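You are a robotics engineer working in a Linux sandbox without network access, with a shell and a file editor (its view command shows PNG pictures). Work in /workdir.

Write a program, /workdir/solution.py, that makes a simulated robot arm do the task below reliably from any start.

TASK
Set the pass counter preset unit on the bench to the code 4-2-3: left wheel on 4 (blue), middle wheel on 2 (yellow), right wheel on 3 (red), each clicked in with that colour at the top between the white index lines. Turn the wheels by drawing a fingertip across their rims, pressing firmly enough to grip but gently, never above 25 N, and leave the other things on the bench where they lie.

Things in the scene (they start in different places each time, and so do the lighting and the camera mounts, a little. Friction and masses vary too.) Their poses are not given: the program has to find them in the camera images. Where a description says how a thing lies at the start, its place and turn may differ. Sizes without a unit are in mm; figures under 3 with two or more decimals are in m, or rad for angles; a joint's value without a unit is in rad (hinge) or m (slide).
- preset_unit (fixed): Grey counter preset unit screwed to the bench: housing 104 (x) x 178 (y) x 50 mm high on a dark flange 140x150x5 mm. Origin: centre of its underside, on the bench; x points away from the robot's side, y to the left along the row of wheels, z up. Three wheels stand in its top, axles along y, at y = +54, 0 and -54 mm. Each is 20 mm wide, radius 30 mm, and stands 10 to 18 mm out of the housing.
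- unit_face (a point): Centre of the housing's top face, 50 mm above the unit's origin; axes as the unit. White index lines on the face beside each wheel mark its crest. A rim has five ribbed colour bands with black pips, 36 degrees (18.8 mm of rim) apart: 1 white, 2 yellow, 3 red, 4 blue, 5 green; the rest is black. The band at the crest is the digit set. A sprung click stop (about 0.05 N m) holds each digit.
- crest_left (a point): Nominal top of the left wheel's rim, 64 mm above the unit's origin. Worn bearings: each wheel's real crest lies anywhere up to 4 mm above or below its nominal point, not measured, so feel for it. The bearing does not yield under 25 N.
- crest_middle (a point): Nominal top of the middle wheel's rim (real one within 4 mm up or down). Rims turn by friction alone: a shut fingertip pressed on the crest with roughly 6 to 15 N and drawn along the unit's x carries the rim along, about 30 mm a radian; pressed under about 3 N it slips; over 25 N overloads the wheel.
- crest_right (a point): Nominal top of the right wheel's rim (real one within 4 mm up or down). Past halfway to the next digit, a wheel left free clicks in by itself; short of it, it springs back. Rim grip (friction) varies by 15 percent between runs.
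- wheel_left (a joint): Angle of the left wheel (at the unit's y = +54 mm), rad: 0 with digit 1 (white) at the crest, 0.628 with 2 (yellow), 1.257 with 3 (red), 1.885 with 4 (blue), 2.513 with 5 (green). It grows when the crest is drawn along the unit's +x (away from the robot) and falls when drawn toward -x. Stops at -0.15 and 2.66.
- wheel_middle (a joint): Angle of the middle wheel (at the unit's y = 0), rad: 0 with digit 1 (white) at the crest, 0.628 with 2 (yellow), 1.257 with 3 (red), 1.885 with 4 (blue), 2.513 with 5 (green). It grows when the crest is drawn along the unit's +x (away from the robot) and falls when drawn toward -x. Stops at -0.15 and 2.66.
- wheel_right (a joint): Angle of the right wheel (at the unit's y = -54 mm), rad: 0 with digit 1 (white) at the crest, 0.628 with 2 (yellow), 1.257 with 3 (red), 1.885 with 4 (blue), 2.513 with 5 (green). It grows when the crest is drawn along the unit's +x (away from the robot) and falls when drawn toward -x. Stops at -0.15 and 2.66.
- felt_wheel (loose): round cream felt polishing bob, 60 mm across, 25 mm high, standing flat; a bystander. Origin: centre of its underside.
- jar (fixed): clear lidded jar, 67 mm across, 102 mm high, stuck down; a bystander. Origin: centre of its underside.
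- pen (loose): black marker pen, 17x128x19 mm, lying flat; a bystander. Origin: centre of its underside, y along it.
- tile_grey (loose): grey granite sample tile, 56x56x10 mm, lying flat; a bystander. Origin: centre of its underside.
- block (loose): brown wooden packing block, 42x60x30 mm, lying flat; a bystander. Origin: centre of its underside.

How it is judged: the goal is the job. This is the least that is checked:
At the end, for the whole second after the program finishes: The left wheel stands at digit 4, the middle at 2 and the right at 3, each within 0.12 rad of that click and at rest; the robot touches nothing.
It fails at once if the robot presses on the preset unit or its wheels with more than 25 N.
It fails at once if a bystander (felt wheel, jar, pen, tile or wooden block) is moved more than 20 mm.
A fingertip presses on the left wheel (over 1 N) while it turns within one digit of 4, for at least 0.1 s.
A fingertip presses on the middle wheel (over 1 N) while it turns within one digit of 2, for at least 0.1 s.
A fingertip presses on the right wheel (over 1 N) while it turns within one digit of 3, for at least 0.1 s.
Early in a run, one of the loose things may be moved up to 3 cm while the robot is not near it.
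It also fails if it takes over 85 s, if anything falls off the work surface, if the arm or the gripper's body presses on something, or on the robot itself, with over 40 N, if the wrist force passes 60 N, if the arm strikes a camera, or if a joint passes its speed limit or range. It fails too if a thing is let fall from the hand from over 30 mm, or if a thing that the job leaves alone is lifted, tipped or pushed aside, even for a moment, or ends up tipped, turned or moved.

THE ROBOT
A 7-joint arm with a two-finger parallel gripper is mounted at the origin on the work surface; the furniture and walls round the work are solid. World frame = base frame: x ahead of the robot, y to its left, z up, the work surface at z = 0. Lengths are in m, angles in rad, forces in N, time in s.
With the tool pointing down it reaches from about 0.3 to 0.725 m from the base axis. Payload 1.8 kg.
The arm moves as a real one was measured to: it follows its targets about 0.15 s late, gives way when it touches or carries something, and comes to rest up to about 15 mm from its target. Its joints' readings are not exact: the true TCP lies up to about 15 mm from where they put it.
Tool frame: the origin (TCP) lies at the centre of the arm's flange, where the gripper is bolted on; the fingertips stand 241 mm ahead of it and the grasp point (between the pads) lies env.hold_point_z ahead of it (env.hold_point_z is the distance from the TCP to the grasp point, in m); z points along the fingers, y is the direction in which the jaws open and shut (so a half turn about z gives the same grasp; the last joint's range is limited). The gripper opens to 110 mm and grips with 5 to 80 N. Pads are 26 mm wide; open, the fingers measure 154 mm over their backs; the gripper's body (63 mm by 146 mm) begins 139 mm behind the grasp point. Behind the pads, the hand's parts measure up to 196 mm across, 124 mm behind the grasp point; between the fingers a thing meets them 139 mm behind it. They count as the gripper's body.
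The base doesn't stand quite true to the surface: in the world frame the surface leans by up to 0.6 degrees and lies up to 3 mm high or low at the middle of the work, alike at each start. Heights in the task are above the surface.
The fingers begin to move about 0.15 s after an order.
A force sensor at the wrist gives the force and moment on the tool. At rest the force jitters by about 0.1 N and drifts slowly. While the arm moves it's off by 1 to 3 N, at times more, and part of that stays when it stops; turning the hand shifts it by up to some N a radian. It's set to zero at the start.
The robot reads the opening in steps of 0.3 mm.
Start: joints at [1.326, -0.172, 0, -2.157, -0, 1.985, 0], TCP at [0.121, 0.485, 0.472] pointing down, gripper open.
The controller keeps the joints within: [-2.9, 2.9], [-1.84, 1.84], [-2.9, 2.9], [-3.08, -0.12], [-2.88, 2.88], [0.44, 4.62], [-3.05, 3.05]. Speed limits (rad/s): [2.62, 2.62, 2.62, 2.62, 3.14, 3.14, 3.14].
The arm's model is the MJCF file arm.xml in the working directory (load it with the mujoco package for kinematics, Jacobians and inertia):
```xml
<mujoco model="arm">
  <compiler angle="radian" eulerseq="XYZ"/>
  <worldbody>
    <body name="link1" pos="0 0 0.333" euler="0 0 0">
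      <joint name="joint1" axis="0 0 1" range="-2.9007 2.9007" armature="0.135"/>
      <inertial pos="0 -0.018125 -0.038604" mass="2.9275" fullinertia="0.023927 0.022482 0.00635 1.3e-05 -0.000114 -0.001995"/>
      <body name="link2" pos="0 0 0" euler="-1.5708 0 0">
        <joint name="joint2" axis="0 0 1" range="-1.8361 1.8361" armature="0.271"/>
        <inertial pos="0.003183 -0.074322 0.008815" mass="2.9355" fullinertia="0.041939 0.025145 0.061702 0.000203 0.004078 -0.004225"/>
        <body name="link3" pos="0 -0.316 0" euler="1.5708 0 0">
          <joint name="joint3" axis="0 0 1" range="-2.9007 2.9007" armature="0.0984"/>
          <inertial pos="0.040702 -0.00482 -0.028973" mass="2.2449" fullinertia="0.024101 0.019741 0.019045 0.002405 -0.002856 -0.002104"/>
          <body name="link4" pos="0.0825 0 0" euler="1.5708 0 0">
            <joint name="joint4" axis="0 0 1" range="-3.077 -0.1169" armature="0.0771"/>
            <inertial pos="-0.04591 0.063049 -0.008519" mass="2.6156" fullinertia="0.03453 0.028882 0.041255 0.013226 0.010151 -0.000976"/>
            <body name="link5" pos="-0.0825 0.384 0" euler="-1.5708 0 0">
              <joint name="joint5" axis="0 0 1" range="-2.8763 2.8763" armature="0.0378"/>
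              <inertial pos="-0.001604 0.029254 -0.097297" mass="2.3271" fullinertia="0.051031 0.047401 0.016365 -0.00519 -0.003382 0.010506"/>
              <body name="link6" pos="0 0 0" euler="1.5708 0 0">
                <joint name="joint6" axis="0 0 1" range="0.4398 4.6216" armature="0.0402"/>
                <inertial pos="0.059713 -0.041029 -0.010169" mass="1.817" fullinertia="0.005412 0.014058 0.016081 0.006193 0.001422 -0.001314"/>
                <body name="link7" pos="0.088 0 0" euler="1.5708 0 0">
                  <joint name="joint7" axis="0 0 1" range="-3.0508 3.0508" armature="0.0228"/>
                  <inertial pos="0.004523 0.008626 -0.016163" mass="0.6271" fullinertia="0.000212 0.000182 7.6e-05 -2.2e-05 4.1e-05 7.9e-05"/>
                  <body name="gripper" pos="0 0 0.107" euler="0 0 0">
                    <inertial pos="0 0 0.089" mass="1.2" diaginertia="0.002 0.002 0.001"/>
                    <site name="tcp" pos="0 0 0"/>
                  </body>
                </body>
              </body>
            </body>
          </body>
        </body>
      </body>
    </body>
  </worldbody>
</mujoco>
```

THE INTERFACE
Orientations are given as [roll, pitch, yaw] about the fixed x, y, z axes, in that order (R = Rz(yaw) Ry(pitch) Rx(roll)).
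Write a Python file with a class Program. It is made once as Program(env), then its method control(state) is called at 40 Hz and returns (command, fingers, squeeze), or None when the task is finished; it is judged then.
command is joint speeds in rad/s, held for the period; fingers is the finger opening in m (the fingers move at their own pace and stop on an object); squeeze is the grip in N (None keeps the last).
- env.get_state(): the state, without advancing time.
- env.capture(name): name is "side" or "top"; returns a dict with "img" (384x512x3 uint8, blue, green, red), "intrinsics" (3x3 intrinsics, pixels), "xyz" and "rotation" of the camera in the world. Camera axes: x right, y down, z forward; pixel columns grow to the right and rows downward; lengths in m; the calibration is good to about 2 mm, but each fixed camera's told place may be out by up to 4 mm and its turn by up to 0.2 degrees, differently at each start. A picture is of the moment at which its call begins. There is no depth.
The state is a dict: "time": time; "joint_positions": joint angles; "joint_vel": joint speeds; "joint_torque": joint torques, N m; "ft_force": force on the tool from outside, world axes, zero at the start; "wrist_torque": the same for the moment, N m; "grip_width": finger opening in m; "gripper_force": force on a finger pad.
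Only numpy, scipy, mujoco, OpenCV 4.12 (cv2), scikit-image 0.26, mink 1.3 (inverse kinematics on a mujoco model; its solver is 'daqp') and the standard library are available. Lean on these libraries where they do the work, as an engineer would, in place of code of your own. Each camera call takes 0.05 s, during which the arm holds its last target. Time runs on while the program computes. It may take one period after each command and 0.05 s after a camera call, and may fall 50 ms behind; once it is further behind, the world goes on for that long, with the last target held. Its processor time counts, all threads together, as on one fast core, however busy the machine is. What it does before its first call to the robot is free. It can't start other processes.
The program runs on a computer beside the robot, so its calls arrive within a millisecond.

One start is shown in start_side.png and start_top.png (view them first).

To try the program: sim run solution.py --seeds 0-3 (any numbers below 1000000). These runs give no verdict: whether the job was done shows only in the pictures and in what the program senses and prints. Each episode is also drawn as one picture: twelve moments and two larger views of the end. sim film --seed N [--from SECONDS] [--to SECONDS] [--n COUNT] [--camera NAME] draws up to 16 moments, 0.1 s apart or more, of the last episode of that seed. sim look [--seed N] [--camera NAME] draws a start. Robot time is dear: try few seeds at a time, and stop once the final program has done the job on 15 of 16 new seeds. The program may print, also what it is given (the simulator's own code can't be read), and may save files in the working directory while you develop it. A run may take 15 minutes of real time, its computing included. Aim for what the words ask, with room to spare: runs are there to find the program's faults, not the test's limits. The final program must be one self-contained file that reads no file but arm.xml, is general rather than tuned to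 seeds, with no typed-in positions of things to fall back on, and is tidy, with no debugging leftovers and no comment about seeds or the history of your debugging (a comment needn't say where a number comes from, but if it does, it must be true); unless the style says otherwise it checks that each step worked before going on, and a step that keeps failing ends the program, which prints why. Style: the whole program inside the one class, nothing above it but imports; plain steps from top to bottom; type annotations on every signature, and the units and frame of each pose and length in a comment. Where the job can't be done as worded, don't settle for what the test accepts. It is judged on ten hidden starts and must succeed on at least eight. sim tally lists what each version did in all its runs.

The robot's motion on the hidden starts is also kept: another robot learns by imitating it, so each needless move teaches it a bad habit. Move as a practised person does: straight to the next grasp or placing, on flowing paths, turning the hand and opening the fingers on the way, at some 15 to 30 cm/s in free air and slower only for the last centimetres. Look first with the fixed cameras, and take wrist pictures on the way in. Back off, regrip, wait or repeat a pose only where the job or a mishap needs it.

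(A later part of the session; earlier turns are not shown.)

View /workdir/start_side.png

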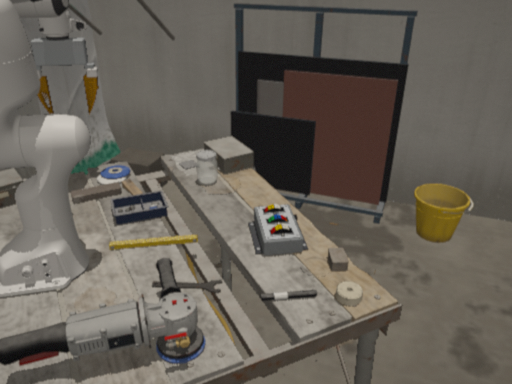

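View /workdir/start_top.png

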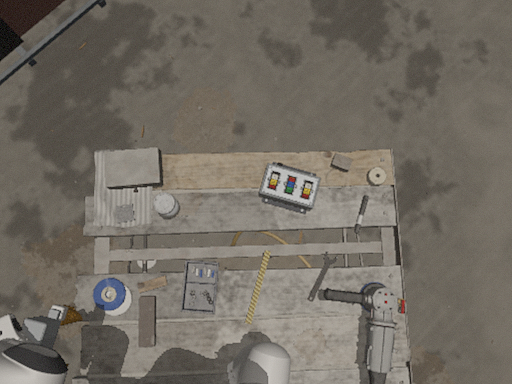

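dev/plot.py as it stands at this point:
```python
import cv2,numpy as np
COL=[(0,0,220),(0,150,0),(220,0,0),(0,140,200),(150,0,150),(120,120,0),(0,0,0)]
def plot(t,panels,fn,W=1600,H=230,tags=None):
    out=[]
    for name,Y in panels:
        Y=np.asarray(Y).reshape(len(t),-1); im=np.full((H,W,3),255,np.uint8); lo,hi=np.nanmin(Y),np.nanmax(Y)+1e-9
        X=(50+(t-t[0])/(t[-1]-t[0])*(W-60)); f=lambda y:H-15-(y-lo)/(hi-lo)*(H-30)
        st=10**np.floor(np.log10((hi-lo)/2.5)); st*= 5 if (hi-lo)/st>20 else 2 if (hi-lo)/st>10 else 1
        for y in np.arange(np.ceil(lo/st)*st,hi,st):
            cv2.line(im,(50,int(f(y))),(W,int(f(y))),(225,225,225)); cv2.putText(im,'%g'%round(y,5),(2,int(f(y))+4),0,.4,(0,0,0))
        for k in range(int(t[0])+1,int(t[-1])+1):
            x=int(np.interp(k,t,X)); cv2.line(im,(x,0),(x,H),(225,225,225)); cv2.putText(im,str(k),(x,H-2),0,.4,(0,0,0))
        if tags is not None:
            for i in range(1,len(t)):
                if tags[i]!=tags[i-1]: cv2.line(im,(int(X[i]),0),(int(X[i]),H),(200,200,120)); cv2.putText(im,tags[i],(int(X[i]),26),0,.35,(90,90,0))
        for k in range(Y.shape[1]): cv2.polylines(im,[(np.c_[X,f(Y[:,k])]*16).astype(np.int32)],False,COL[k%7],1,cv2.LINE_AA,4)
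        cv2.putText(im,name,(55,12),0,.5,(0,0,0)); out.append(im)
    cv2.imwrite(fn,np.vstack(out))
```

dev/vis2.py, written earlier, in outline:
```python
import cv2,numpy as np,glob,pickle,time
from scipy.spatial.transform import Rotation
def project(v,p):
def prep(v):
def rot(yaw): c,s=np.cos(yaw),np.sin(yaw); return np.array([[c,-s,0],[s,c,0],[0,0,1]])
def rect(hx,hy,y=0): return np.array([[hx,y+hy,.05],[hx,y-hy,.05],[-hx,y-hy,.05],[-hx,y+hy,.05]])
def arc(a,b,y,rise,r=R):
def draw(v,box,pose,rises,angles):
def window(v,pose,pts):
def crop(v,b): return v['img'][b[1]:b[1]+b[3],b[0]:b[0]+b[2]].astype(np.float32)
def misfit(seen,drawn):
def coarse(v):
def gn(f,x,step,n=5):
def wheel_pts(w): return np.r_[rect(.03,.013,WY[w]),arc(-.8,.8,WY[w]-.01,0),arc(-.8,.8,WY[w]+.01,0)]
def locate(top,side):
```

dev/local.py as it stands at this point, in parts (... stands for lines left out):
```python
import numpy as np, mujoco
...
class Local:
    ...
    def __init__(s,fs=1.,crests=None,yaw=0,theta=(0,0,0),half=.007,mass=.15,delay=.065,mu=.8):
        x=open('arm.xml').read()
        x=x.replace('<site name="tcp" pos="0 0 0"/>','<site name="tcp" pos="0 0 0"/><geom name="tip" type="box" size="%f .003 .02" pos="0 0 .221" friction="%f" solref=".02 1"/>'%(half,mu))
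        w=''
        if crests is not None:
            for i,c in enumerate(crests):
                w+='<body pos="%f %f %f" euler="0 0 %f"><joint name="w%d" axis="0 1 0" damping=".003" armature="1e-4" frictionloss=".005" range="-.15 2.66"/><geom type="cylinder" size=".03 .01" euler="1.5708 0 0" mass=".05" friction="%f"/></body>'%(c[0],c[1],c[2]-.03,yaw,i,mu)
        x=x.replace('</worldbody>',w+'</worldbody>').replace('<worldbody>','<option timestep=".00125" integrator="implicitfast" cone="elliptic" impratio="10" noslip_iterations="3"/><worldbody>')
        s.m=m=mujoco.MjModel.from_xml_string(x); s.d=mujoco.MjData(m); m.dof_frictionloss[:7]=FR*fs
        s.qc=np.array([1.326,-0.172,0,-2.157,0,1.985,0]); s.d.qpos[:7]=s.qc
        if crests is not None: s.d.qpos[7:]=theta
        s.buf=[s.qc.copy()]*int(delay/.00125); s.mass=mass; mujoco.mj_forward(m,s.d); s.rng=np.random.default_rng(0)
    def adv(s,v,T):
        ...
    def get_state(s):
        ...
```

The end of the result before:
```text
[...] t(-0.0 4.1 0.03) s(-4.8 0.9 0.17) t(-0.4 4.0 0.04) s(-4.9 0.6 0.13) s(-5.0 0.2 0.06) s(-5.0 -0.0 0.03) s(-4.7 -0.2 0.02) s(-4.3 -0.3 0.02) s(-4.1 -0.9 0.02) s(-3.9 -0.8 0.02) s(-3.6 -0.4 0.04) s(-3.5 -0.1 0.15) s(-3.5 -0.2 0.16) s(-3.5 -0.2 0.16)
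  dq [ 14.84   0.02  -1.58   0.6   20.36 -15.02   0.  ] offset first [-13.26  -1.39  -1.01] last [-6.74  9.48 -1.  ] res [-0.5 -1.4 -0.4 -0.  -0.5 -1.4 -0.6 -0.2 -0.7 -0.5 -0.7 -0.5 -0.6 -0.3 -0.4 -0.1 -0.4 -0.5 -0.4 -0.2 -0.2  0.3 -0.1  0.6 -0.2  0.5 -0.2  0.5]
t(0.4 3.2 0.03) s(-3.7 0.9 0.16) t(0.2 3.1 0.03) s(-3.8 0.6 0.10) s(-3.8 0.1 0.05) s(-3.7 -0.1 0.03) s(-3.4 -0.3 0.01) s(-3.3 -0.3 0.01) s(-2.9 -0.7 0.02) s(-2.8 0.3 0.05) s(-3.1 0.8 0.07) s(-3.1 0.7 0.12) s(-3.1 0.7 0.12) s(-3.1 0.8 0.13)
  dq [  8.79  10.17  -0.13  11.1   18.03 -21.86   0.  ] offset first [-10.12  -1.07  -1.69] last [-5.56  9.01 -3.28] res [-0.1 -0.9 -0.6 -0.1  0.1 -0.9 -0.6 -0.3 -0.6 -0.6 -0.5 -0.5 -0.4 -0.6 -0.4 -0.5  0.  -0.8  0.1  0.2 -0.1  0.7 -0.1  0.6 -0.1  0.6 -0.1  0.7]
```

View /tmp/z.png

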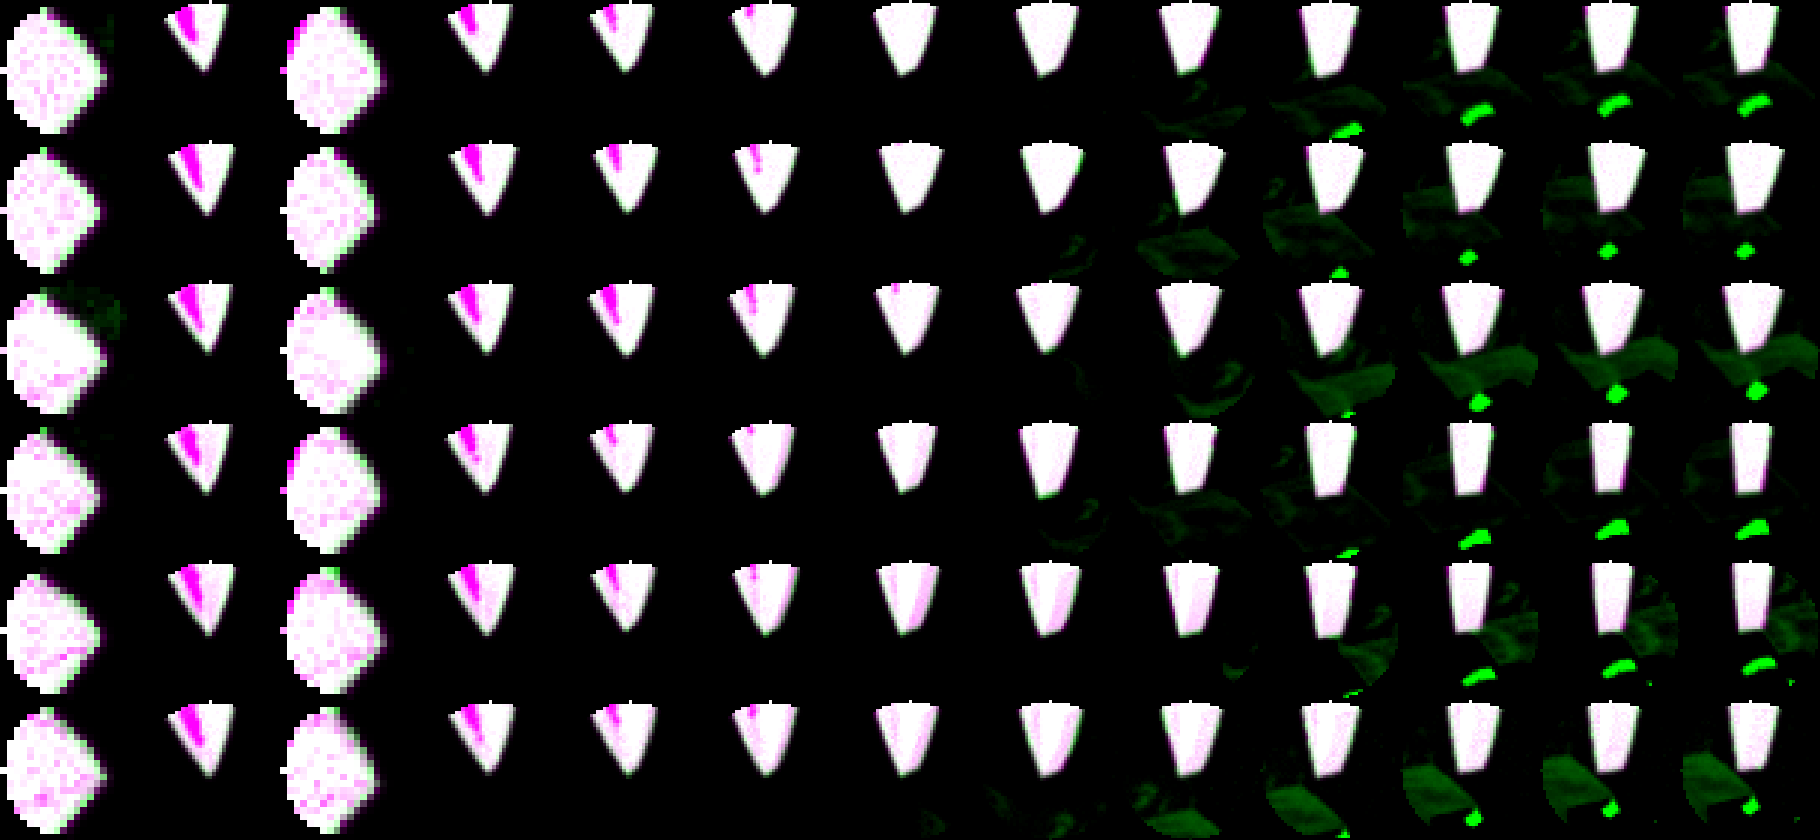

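```bash
cd /workdir; cat > solution.py <<'E'
from typing import Any, Callable, Generator, Iterator, Optional

import cv2
import mujoco
import numpy as np
from scipy.interpolate import BPoly
from scipy.spatial.transform import Rotation


class Program:
    """Sets the preset unit's three wheels to 4-2-3, each with one stroke of the shut fingertips.

    Lengths are in m, angles in rad, forces in N, times in s. "World" is the robot's base frame,
    "unit" the preset unit's frame and "tool" the TCP frame. "The tip" is the middle of the straight
    edge in which the shut fingers end. That edge is kept along the unit's x, where it drives a
    wheel as a rack drives a pinion.
    """

    # The job.
    NAMES = ("left", "middle", "right")
    CODE = (4, 2, 3)
    PITCH = np.pi / 5                       # rad from one digit to the next
    CLICKED = 0.11                          # rad, furthest from the click that a wheel may read
    TRIES = 4                               # strokes allowed on one wheel

    # The unit: m, unit frame.
    WHEEL_Y = (0.054, 0.0, -0.054)
    RADIUS = 0.030
    FACE_Z = 0.050
    CREST_Z = 0.064
    # Its looks: blue, green, red.
    BANDS = ((185, 195, 200), (25, 160, 180), (20, 22, 150), (135, 72, 25), (55, 125, 35))
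    BLACK, GREY, LIGHT = (27, 27, 27), (120, 120, 120), (185, 185, 185)

    # The shut fingers: m, tool frame.
    TIP_Z = 0.241
    EDGE = 0.013                            # half the length of the tip's edge, along x
    SECTIONS = ((0.0, 0.0003), (0.030, 0.0157), (0.085, 0.037))  # (behind the tip, half thickness)

    # The arm.
    PERIOD = 0.025
    START = np.array([1.326, -0.172, 0.0, -2.157, 0.0, 1.985, 0.0])   # rad, first joint targets
    TOP_SPEED = 1.8                         # rad/s, cap on every joint's command
    JOINT_STIFFNESS = np.array([40.0, 30.0, 50.0, 25.0, 35.0, 25.0, 10.0])    # N m/rad
    TCP_STIFFNESS = np.array([750.0, 750.0, 750.0, 15.0, 15.0, 15.0])         # N/m and N m/rad
    FRICTION = np.array([0.7, 1.1, 0.7, 0.8, 0.7, 0.8, 0.45])                 # N m
    LAG = 0.15                              # s by which the arm follows its targets
    GAIN, RESET = 0.4, 3.5                  # proportional and integral (1/s) gain on the tip's error
    GIVE = 0.0008                           # m the arm gives way per N on the tip

    # A stroke.
    PRESS = 9.0                             # N, square to the rim
    GAP = 0.007                             # m off the rim at which feeling for it begins
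    FEEL_SPEED = 0.03                       # m/s
    DRAW_SPEED = 0.035                      # m/s, mean
    UP = np.array([0.0, 0.0, 1.0])

    def __init__(self, env: Any) -> None:
        self.env = env
        self.model = mujoco.MjModel.from_xml_path("arm.xml")
        self.data = mujoco.MjData(self.model)
        self.target = self.START.copy()     # rad, joint targets the arm now holds
        self.course = self.START.copy()     # rad, the same without the servo's passing corrections
        self.offsets = np.zeros(7)          # rad, best estimate of true joint angles less readings
        self.offsets_cov = np.eye(7) * 0.008 ** 2
        self.offsets_used = np.zeros(7)     # rad, follows self.offsets smoothly
        self.tare = np.zeros(3)             # N, world: the sensor's reading with nothing touched
        self.clock: Optional[float] = None  # s, time of the last command
        self.steps = self._job()

    def control(self, state: dict) -> Optional[tuple]:
        self.now = state["time"]
        self.offsets_used += 0.12 * (self.offsets - self.offsets_used)
        # Tip position (m), tool rotation and tip Jacobian, world.
        self.tip, self.tool, self.jacobian = self._kinematics(state["joint_positions"] + self.offsets_used)
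        self.joints = state["joint_positions"]
        self.opening = state["grip_width"]
        self.force = state["ft_force"] - self.tare      # N, world
        speeds = next(self.steps, None)
        return None if speeds is None else (speeds, 0.0, 40.0)

    # ------------------------------------------------------------------ the job

    def _job(self) -> Iterator[np.ndarray]:
        # 1. Find the unit and read its wheels while the fingers shut.
        top, side = self._picture("top"), self._picture("side")
        yield np.zeros(7)
        self._find_unit(top, side)
        yield np.zeros(7)
        # Where the tip is meant to be: x, y, z (m) and the hand's yaw (rad), world; and its rate.
        self.aim = np.append(self.tip, np.arctan2(self.tool[1, 0], self.tool[0, 0]))
        self.aim_rate = np.zeros(4)

        # 2. Stroke each wheel round to its digit, and look at it as the tip lifts off.
        trouble = None
        looks = [(0.06, "top"), (0.12, "side"), (0.5, "side"), (0.78, "side")]
        for wheel in range(3):
            goal = (self.CODE[wheel] - 1) * self.PITCH
            for _ in range(self.TRIES):
                turn = goal - self.angles[wheel]
                yield from self._reach(wheel, -turn / 2, looks)
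                looks = []
                trouble = yield from self._stroke(wheel, turn)
                yield from self._lift(wheel)
                self.angles[wheel] = self._read_wheel(self._picture("side"), wheel)
                if abs(goal - self.angles[wheel]) < self.CLICKED:
                    break

        # 3. Draw the hand up clear of the unit.
        yield from self._glide(self.aim[:3] + 0.06 * self.UP, np.zeros(3), 0.8)

    def _reach(self, wheel: int, roll: float, looks: list) -> Iterator[np.ndarray]:
        """Brings the tip to just off the rim, where a stroke that starts at `roll` begins."""
        point, normal, _ = self._on_rim(wheel, roll)
        point = point + self.GAP * normal               # m, world
        distance = np.linalg.norm(point - self.aim[:3])
        duration = 0.6 + distance / 0.23
        start = self.now
        forces = []
        for speeds in self._glide(point, -self.FEEL_SPEED * normal, duration, 0.17 * distance):
            yield speeds
            forces.append(self.force)
            if looks and self.now - start > looks[0][0] * duration and self.opening < 0.002:
                self._sight_tip(looks.pop(0)[1])
        self.tare = self.tare + np.mean(forces[-8:], axis=0)
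        self.force = self.force - np.mean(forces[-8:], axis=0)

    def _stroke(self, wheel: int, turn: float) -> Generator[np.ndarray, None, Optional[str]]:
        """Feels for the rim, presses on it and draws it through `turn` (rad)."""
        _, normal, _ = self._on_rim(wheel, -turn / 2)
        self.aim_rate = np.append(-self.FEEL_SPEED * normal, 0.0)
        while self.force @ normal < 2.5:
            self.aim += self.aim_rate * self.PERIOD
            yield self._servo()
        first = self._roll_at(wheel, self.tip)
        self.touch = (self.tip - self._on_rim(wheel, first)[0]) @ normal
        duration = 0.4 + abs(turn) * self.RADIUS / self.DRAW_SPEED
        rolls = BPoly(np.array([[0], [0], [turn], [turn]]) + first, [0, duration])
        start = self.now + 0.3
        while self.now - start < duration + 0.1:
            time = self.now - start
            point, normal, _ = self._on_rim(wheel, float(rolls(np.clip(time, 0, duration))))
            soon = np.clip(time + self.LAG / 2, 0, duration)
            _, next_normal, tangent = self._on_rim(wheel, float(rolls(soon)))
            press = self.PRESS * np.clip(1 + time / 0.45, 0, 1)
            error = point - self.tip
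            error += normal * ((self.force @ normal - press) * self.GIVE - error @ normal)
            self.aim[:3] = self.tip + error
            self.aim_rate[:3] = tangent * self.RADIUS * rolls(soon, 1)
            yield self._servo(press * next_normal)
        return None

    def _lift(self, wheel: int) -> Iterator[np.ndarray]:
        """Eases the pressure off and raises the tip clear of the wheel."""
        _, normal, _ = self._on_rim(wheel, self._roll_at(wheel, self.tip))
        self.aim_rate[:] = 0
        for share in np.linspace(1, 0, 7)[1:]:
            yield self._servo(share * self.PRESS * normal)
        point = self.aim[:3] + 0.008 * normal           # m, world
        point[2] = self.crests[wheel][2] + 0.014
        yield from self._glide(point, 0.06 * self.UP, 0.45)

    # ------------------------------------------------------------------ rim geometry

    def _on_rim(self, wheel: int, roll: float) -> tuple[np.ndarray, np.ndarray, np.ndarray]:
        """Tip position (m, world), contact normal and tangent, `roll` rad of wheel from mid-stroke.

        The edge first rolls over the crest; past its end, its corner rides down with the rim.
        """
        flat = np.clip(roll * self.RADIUS, -self.EDGE, self.EDGE)
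        slope = roll - flat / self.RADIUS
        ahead = self.axes[:, 0]
        normal = np.sin(slope) * ahead + np.cos(slope) * self.UP
        tangent = np.cos(slope) * ahead - np.sin(slope) * self.UP
        return self.crests[wheel] + flat * ahead + self.RADIUS * (normal - self.UP), normal, tangent

    def _roll_at(self, wheel: int, tip: np.ndarray) -> float:
        """The inverse of _on_rim, for a tip position (m, world) on or near the rim."""
        x = (tip - self.crests[wheel]) @ self.axes[:, 0]
        flat = np.clip(x, -self.EDGE, self.EDGE)
        return float(flat / self.RADIUS + np.arcsin(np.clip((x - flat) / self.RADIUS, -0.8, 0.8)))

    # ------------------------------------------------------------------ moving the arm

    def _kinematics(self, joints: np.ndarray) -> tuple[np.ndarray, np.ndarray, np.ndarray]:
        """Tip position (m), tool rotation and the tip's 6x7 Jacobian, all in the world."""
        self.data.qpos[:] = joints
        mujoco.mj_kinematics(self.model, self.data)
        mujoco.mj_comPos(self.model, self.data)
        tcp = self.data.site("tcp")
        tool = tcp.xmat.reshape(3, 3).copy()
        tip = tcp.xpos + self.TIP_Z * tool[:, 2]
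        jacobian = np.zeros((6, 7))
        mujoco.mj_jac(self.model, self.data, jacobian[:3], jacobian[3:], tip, self.model.body("gripper").id)
        return tip, tool, jacobian

    def _glide(self, point: np.ndarray, velocity: np.ndarray, duration: float,
               arch: float = 0.0) -> Iterator[np.ndarray]:
        """Flows on from the present motion to pass `point` (m, world) at `velocity` (m/s, world).

        The hand turns into line with the unit on the way. `arch` (m) raises the later part of the path.
        """
        end, end_rate = np.append(point, self.pose[2]), np.append(velocity, 0.0)
        path = BPoly.from_derivatives(
            [0, duration], [[self.aim, self.aim_rate, np.zeros(4)], [end, end_rate, np.zeros(4)]])
        path.c[3, 0, 2] += arch
        start = self.now
        while (time := self.now - start) < duration:
            self.aim, self.aim_rate = path(time), path(min(time + self.LAG / 2, duration), 1)
            yield self._servo()
        self.aim, self.aim_rate = end, end_rate

    def _servo(self, load: np.ndarray = np.zeros(3)) -> np.ndarray:
        """Joint speeds that hold the tip on self.aim, fingers down, against `load` (N, world)."""
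        elapsed = self.PERIOD if self.clock is None else self.now - self.clock
        self.clock = self.now
        down = Rotation.from_euler("xyz", [np.pi, 0.0, self.aim[3]]).as_matrix()
        twist = Rotation.from_matrix(down @ self.tool.T).as_rotvec()
        # A seventh row keeps joint 3 at zero, so the elbow stays up.
        inverse = np.linalg.inv(np.vstack([self.jacobian, np.eye(7)[2]]))
        error = inverse @ np.r_[self.aim[:3] - self.tip, twist, -self.joints[2]]
        rate = inverse @ np.r_[self.aim_rate[:3], 0.0, 0.0, self.aim_rate[3], 0.0]
        self.course += (rate + self.RESET * error) * elapsed
        # The arm is a spring: set its target ahead by what the load and the joints' friction take up.
        at_tcp = self.jacobian.copy()
        at_tcp[:3] -= self.TIP_Z * np.cross(self.jacobian[3:].T, self.tool[:, 2]).T
        stiffness = np.diag(self.JOINT_STIFFNESS) + at_tcp.T * self.TCP_STIFFNESS @ at_tcp
        torque = self.FRICTION * np.tanh(rate / 0.02) - self.jacobian[:3].T @ load
        target = self.course + self.LAG / 2 * rate + self.GAIN * error + np.linalg.solve(stiffness, torque)
        speeds = np.clip((target - self.target) / self.PERIOD, -self.TOP_SPEED, self.TOP_SPEED)
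        self.target += speeds * self.PERIOD
        return speeds
E
cat > dev/tune.py <<'E'
import sys; sys.path[:0]=['dev','.']
import numpy as np; from local import Local; from plot import plot; from solution import Program
from vis2 import rot
def run(yaw=.2,xy=(.56,.02),th=(0,4,1),err=(0,0,0),fs=1,delay=.075,half=.013,show=False,**kw):
    C=np.array([[*xy,.064]])+np.array([.054,0,-.054])[:,None]*rot(yaw)[:,1]
    env=Local(fs,C+np.array(err),yaw,np.array(th)*np.pi/5,half=half,mass=.22,delay=delay); env.adv(0,.1)
    class T(Program):
        n=0
        def _picture(s,n): env.adv(0,.05)
        def _sight_tip(s,n): env.adv(0,.05)
        def _find_unit(s,a,b): s.pose=np.r_[xy,yaw]; s.axes=rot(yaw); s.crests=C; s.angles=env.d.qpos[7:].copy(); env.adv(0,.3)
        def _read_wheel(s,p,w): s.n+=1; return env.d.qpos[7+w]
        def _lift(s,w): s.ends.append(env.d.qpos[7+w]-(s.CODE[w]-1)*s.PITCH); yield from super()._lift(w)
    for k,v in kw.items(): setattr(T,k,v)
    p=T(env); p.ends=[]; L=[]
    while env.d.time<40:
        st=env.get_state(); r=p.control(st)
        if r is None: break
        if hasattr(p,'aim'): L.append(np.r_[st['time'],(p.tip-C[1])@rot(yaw)*1e3,(p.aim[:3]-C[1])@rot(yaw)*1e3,env.F@rot(yaw),st['wheels']/np.pi*5+1,r[0],np.linalg.norm(p.jacobian[:3]@st['joint_vel'])])
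        env.adv(r[0],.025)
    L=np.array(L)
    if show: plot(L[:,0],[('x',L[:,[1,4]].clip(-40,40)),('z',L[:,[3,6]].clip(-10,40)),('err',L[:,4:7]-L[:,1:4]),('F',L[:,7:10]),('wheel',L[:,10:13]),('cmd',L[:,13:20]),('speed',L[:,20])],'/tmp/p.png')
    return 't %.1f n %d Fmax %.1f ends %s final %s'%(L[-1,0],p.n,np.linalg.norm(L[:,7:10],axis=1).max(),np.round(p.ends,2),L[-1,10:13].round(2))
if __name__=='__main__': print(run(show=True))
E
python dev/tune.py
```

View /tmp/p.png

```text
t 15.0 n 3 Fmax 27.4 ends [ 0.12 -0.    0.07] final [3.99 2.01 2.98]
```

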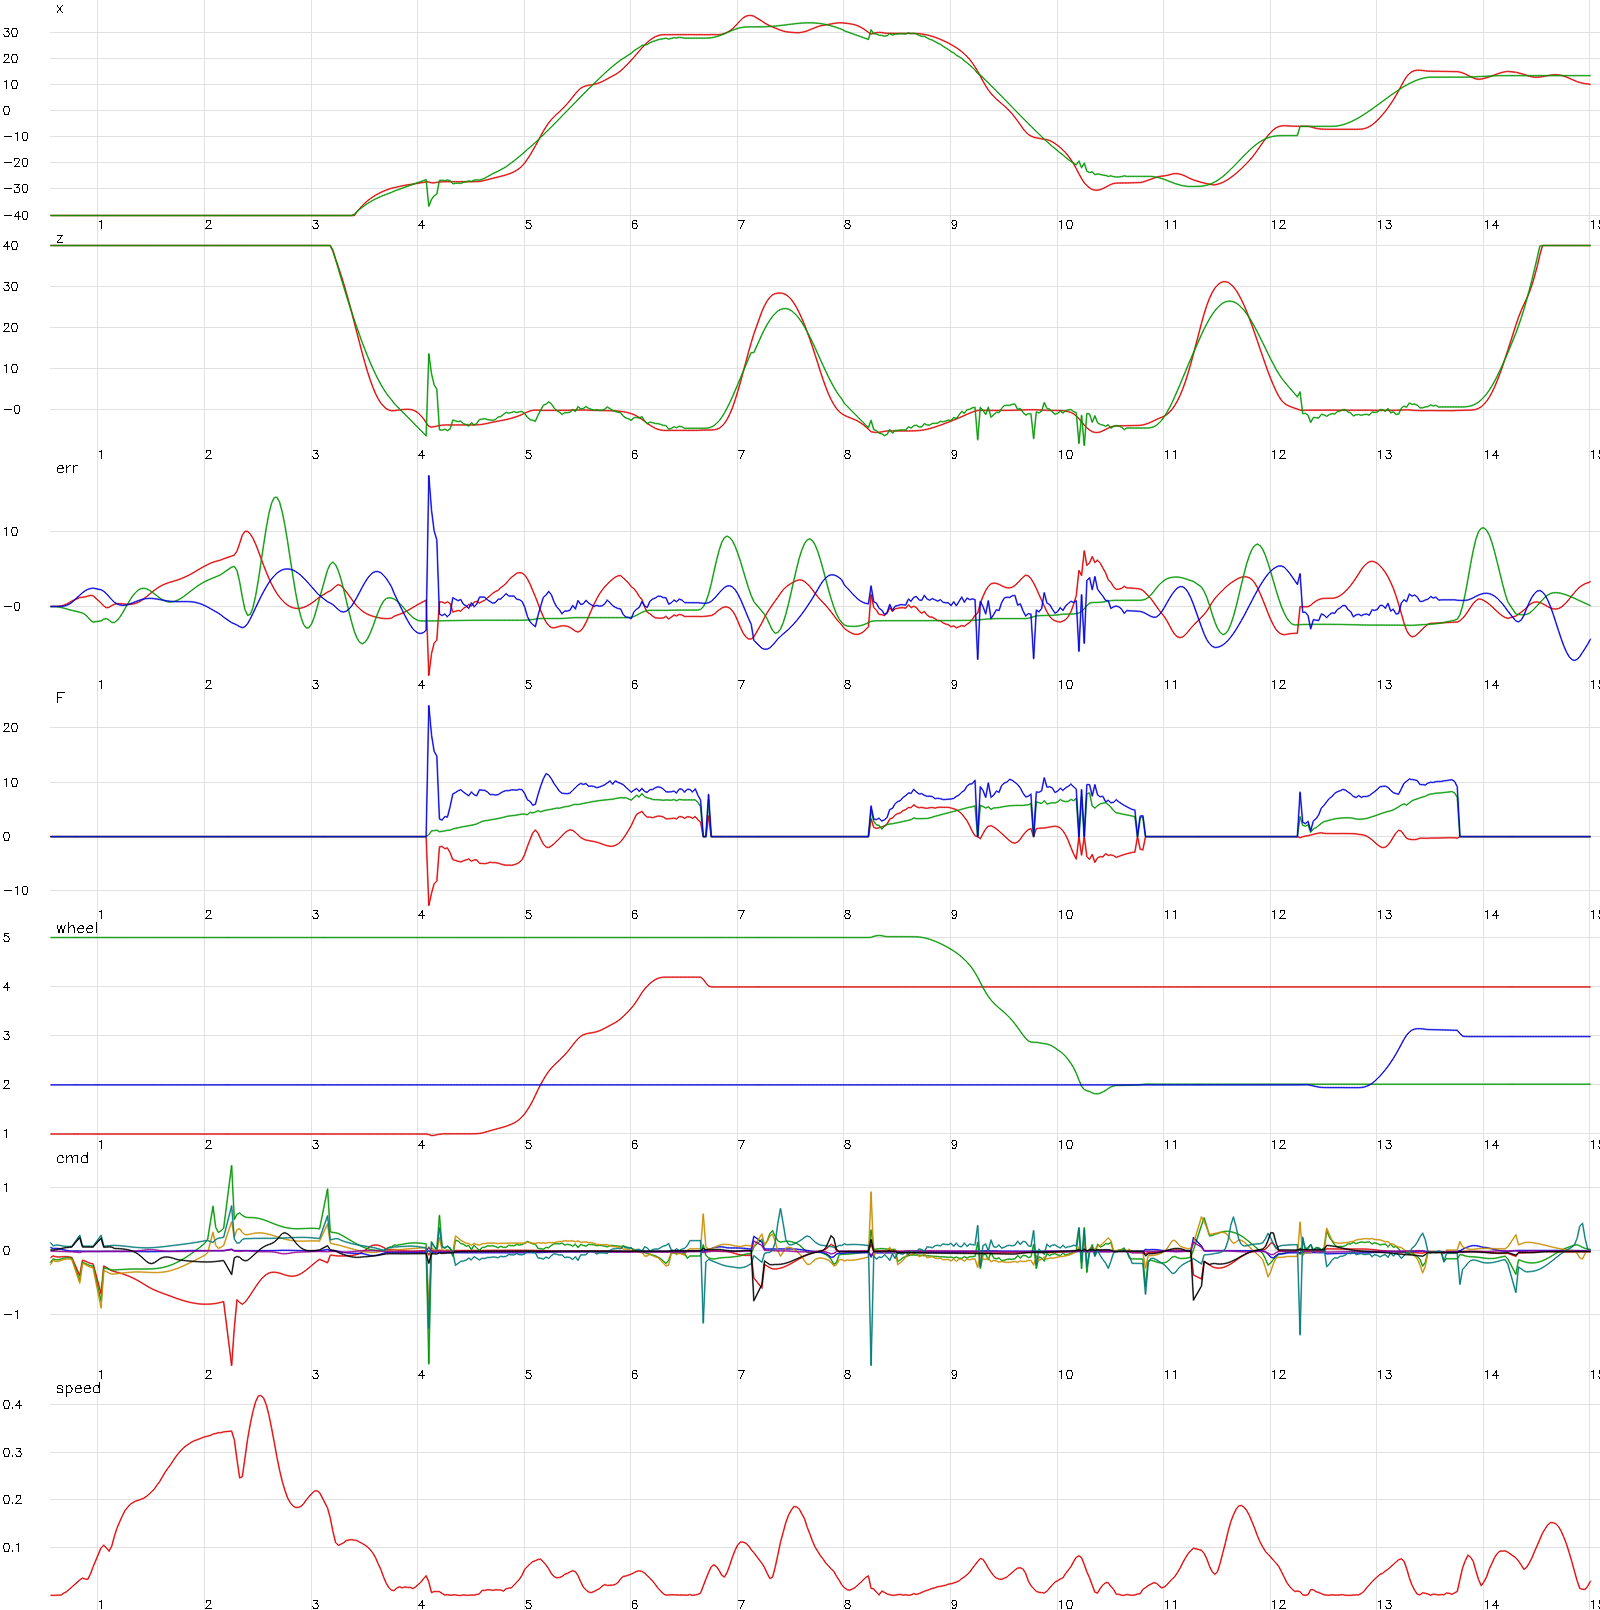

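```bash
cd /workdir; python - <<'E'
import re
s=open('solution.py').read()
a=s.index('    def _reach('); b=s.index('    # ------------------------------------------------------------------ rim geometry')
s=s[:a]+'''    def _reach(self, wheel: int, roll: float, looks: list) -> Iterator[np.ndarray]:
        """Brings the tip to just off the rim, where a stroke that starts at `roll` begins."""
        point, normal, _ = self._on_rim(wheel, roll)
        point = point + self.GAP * normal               # m, world
        distance = np.linalg.norm(point - self.aim[:3])
        duration = 0.65 + distance / 0.22
        start = self.now
        forces = []
        for speeds in self._glide(point, -self.FEEL_SPEED * normal, duration, 0.17 * distance):
            yield speeds
            forces.append(self.force)
            if looks and self.now - start > looks[0][0] * duration and self.opening < 0.002:
                self._sight_tip(looks.pop(0)[1])
        self.tare = self.tare + np.mean(forces[-8:], axis=0)
        self.force = self.force - np.mean(forces[-8:], axis=0)

    def _stroke(self, wheel: int, turn: float) -> Generator[np.ndarray, None, Optional[str]]:
        """Feels for the rim, presses on it and draws it through `turn` (rad)."""
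        _, normal, _ = self._on_rim(wheel, -turn / 2)
        while self.force @ normal < 2.0:
            yield self._servo(self.aim + self.aim_rate * self.PERIOD, self.aim_rate)
        first = self._roll_at(wheel, self.tip)
        self.touch = (self.tip - self._on_rim(wheel, first)[0]) @ normal
        self.trail.clear()
        duration = 0.4 + abs(turn) * self.RADIUS / self.DRAW_SPEED
        rolls = BPoly(np.array([[0], [0], [turn], [turn]]) + first, [0, duration])
        start = self.now + 0.25
        while (time := self.now - start) < duration + 0.25:
            press = np.interp(time, [-0.25, 0.05, duration + 0.05, duration + 0.25], [3.0, self.PRESS, self.PRESS, 2.0])
            time = np.clip(time, 0, duration)
            point, normal, tangent = self._on_rim(wheel, float(rolls(time)))
            velocity = tangent * self.RADIUS * rolls(time, 1)       # m/s, world
            yield self._servo(np.append(point, self.pose[2]), np.append(velocity, 0.0), press * normal)
        return None

    def _lift(self, wheel: int) -> Iterator[np.ndarray]:
        """Raises the tip clear of the wheel."""
        _, normal, _ = self._on_rim(wheel, self._roll_at(wheel, self.tip))
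        self.trail.clear()
        self.aim[:3] = self.tip
        point = self.tip + 0.008 * normal               # m, world
        point[2] = self.crests[wheel][2] + 0.014
        yield from self._glide(point, 0.06 * self.UP, 0.5)

'''+s[b:]
a=s.index('        start = self.now\n        while (time := self.now - start) < duration:\n            self.aim, self.aim_rate = path')
s=s[:a]+'''        start = self.now - self.PERIOD
        while (time := self.now - start) < duration:
            yield self._servo(path(time), path(time, 1))

    def _servo(self, aim: np.ndarray, aim_rate: np.ndarray, load: Optional[np.ndarray] = None) -> np.ndarray:
        """Joint speeds that carry the tip, fingers down, along with `aim` (see self.aim).

        With a `load` (N, world), the tip holds that force on itself and follows only across it.
        """
        elapsed = self.PERIOD if self.clock is None else self.now - self.clock
        change = np.clip((aim_rate - self.aim_rate) / elapsed, -1.0, 1.0)
        self.clock, self.aim, self.aim_rate = self.now, aim, aim_rate
        # The arm answers late, so it is held to what was asked of it self.DELAY ago.
        self.trail.append(np.r_[self.now, aim, aim_rate, 0.0 if load is None else np.linalg.norm(load)])
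        times, *columns = np.array(self.trail).T
        due = np.array([np.interp(self.now - self.DELAY, times, column) for column in columns])
        miss = due[:3] - self.tip                       # m, world
        if load is not None:
            normal = load / np.linalg.norm(load)
            along = np.cross(self.axes[:, 1], normal)
            miss = along * (miss @ along) + normal * (self.force @ normal - due[8]) * self.GIVE
        down = Rotation.from_euler("xyz", [np.pi, 0.0, due[3]]).as_matrix()
        twist = Rotation.from_matrix(down @ self.tool.T).as_rotvec()

        # Into joint space. A seventh row keeps joint 3 at zero, so the elbow stays up.
        inverse = np.linalg.inv(np.vstack([self.jacobian, np.eye(7)[2]]))
        error = inverse @ np.r_[miss, twist, -self.joints[2]]
        rate, due_rate, accel = (inverse[:, [0, 1, 2, 5]] @ v for v in (aim_rate, due[4:8], change))
        self.course += (rate + self.RESET * error) * elapsed

        # The arm is a damped spring: its target leads by what inertia, friction and the load take up.
        at_tcp = self.jacobian.copy()
        at_tcp[:3] -= self.TIP_Z * np.cross(self.jacobian[3:].T, self.tool[:, 2]).T
        stiffness = np.diag(self.JOINT_STIFFNESS) + at_tcp.T * self.TCP_STIFFNESS @ at_tcp
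        damping = np.diag(self.JOINT_DAMPING) + at_tcp.T * self.TCP_DAMPING @ at_tcp
        torque = self.inertia @ accel + damping @ rate + self.FRICTION * np.tanh(rate / self.V0)
        if load is not None:
            torque -= self.jacobian[:3].T @ (load - 3.0 * normal)
        lead = np.linalg.solve(stiffness, torque) + self.GAIN * error + self.DAMP * (due_rate - self.joint_speeds)
        self.lead += self.SM * (lead - self.lead)
        speeds = np.clip((self.course + self.lead - self.target) / self.PERIOD, -self.TOP_SPEED, self.TOP_SPEED)
        self.target += speeds * self.PERIOD
        return speeds
'''
s=s.replace('''    LAG = 0.15                              # s by which the arm follows its targets
    GAIN, RESET = 0.4, 3.5 ''','''    JOINT_DAMPING = np.array([4.0, 6.0, 5.0, 5.0, 3.0, 2.0, 1.0])             # N m s/rad
    TCP_DAMPING = np.array([37.0, 37.0, 37.0, 2.0, 2.0, 2.0])                 # N s/m and N m s/rad
    DELAY = 0.08                            # s before the arm begins to answer a command
    V0=.02; SM=.6; DAMP=.05
    GAIN, RESET = 0.2, 2.5 ''').replace('FEEL_SPEED = 0.03','FEEL_SPEED = 0.02').replace('GAP = 0.007','GAP = 0.006')
s=s.replace('''        self.steps = self._job()
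''','''        self.lead = np.zeros(7)
        self.trail: deque = deque(maxlen=6)
        self.inertia = np.zeros((7, 7))
        self.steps = self._job()
''').replace('from typing','from collections import deque\nfrom typing')
s=s.replace('''        self.joints = state["joint_positions"]
''','''        mujoco.mj_makeM(self.model, self.data)
        mujoco.mj_fullM(self.model, self.inertia, self.data.qM)
        self.joints, self.joint_speeds = state["joint_positions"], state["joint_vel"]
''')
open('solution.py','w').write(s)
E
python -c "import mujoco; print(mujoco.__version__, mujoco.mj_fullM.__doc__)"; sed -i 's/solref=".02 1"/solref=".05 1" priority="1" solimp=".6 .9 .002"/' dev/local.py; python dev/tune.py
```

View /tmp/p.png

```text
3.10.0 mj_fullM(m: mujoco._structs.MjModel, d: mujoco._structs.MjData, dst: typing.Annotated[numpy.typing.NDArray[numpy.float64], "[m, n]", "flags.writeable", "flags.c_contiguous"]) -> None

Convert sparse inertia matrix into full (i.e. dense) matrix.

Traceback (most recent call last):
  File "/workdir/dev/tune.py", line 24, in <module>
    if __name__=='__main__': print(run(show=True))
                                   ~~~^^^^^^^^^^^
  File "/workdir/dev/tune.py", line 17, in run
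    st=env.get_state(); r=p.control(st)
                          ~~~~~~~~~^^^^
  File "/workdir/solution.py", line 84, in control
    mujoco.mj_fullM(self.model, self.inertia, self.data.qM)
    ~~~~~~~~~~~~~~~^^^^^^^^^^^^^^^^^^^^^^^^^^^^^^^^^^^^^^^^
TypeError: mj_fullM(): incompatible function arguments. The following argument types are supported:
    1. (m: mujoco._structs.MjModel, d: mujoco._structs.MjData, dst: typing.Annotated[numpy.typing.NDArray[numpy.float64], "[m, n]", "flags.writeable", "flags.c_contiguous"]) -> None

Invoked with: <mujoco._structs.MjModel object at 0x7f83d0553570>, array([[0., 0., 0., 0., 0., 0., 0.],
       [0., 0., 0., 0., 0., 0., 0.],
       [0., 0., 0., 0., 0., 0., 0.],
       [0., 0., 0., 0., 0., 0., 0.],
       [0., 0., 0., 0., 0., 0., 0.],
       [0., 0., 0., 0., 0., 0., 0.],
       [0., 0., 0., 0., 0., 0., 0.]]), array([ 1.42568014e+00,  2.41983264e+00, -1.43043529e-02,  1.54026183e+00,
       -1.48770771e-02,  1.33789342e+00,  1.29702069e+00, -1.68148935e-02,
       -1.08325687e+00, -1.49455611e-02,  8.76210143e-02,  1.67638452e-02,
        7.11254443e-02, -8.14933333e-03,  7.54528037e-02,  1.28924589e-01,
        2.73419605e-03,  2.17093376e-01, -2.54977395e-03, -1.26956025e-01,
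       -2.24040453e-03,  2.39354901e-02,  1.66426472e-04,  6.36945314e-04,
       -2.61033552e-04, -2.65013879e-03, -1.49950526e-03, -2.55343089e-03])
```

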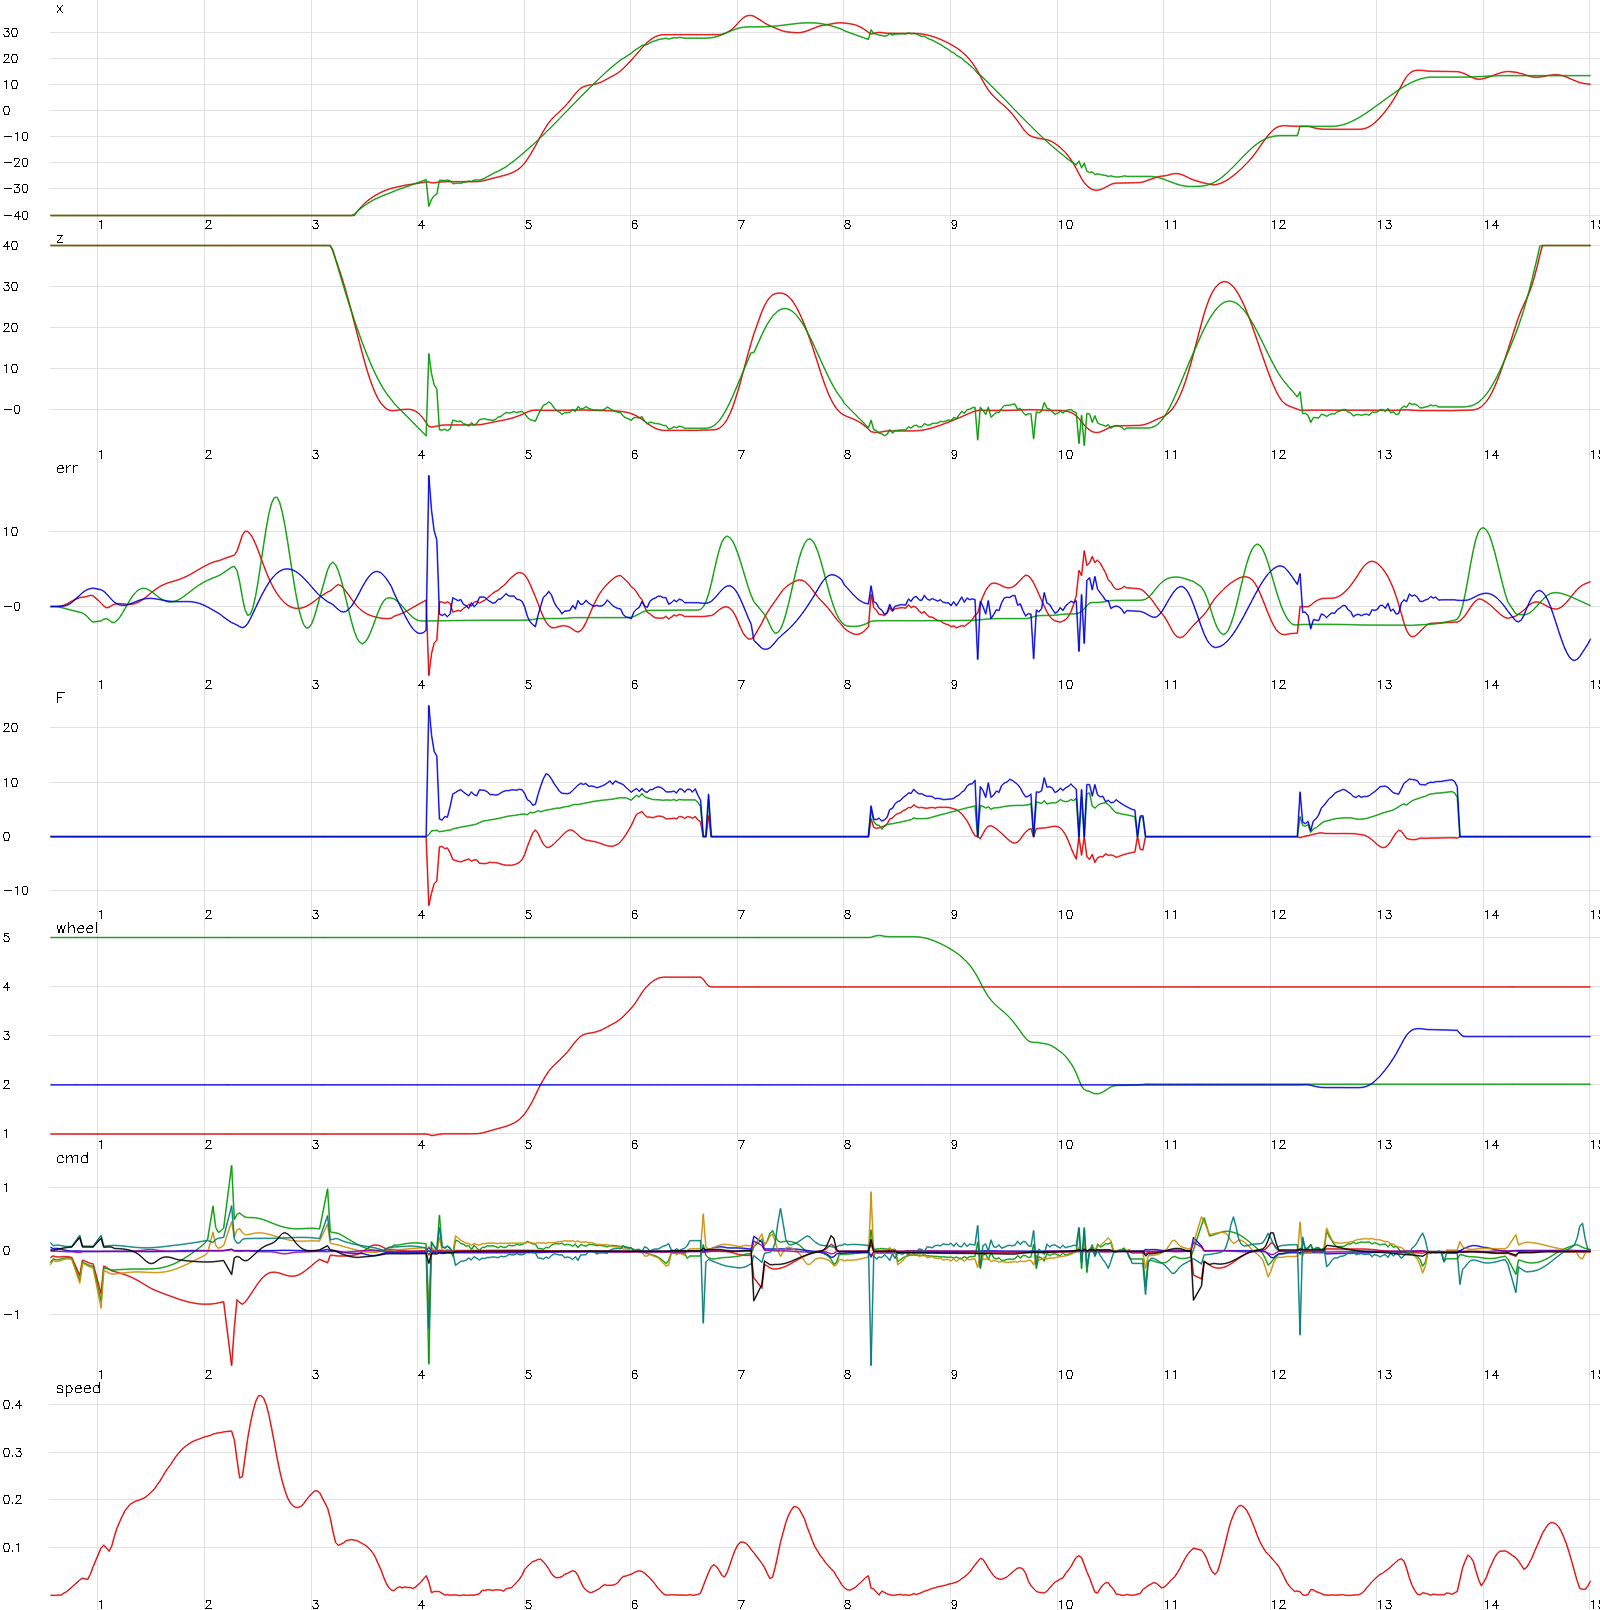

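```bash
cd /workdir; sed -i 's/mujoco.mj_fullM(self.model, self.inertia, self.data.qM)/mujoco.mj_fullM(self.model, self.data, self.inertia)/; s/(0.5, "side"), (0.78, "side")/(0.78, "side")/' solution.py; python dev/tune.py
```

View /tmp/p.png

```text
t 15.6 n 3 Fmax 11.5 ends [ 0.06 -0.1   0.04] final [3.99 2.01 3.  ]
```

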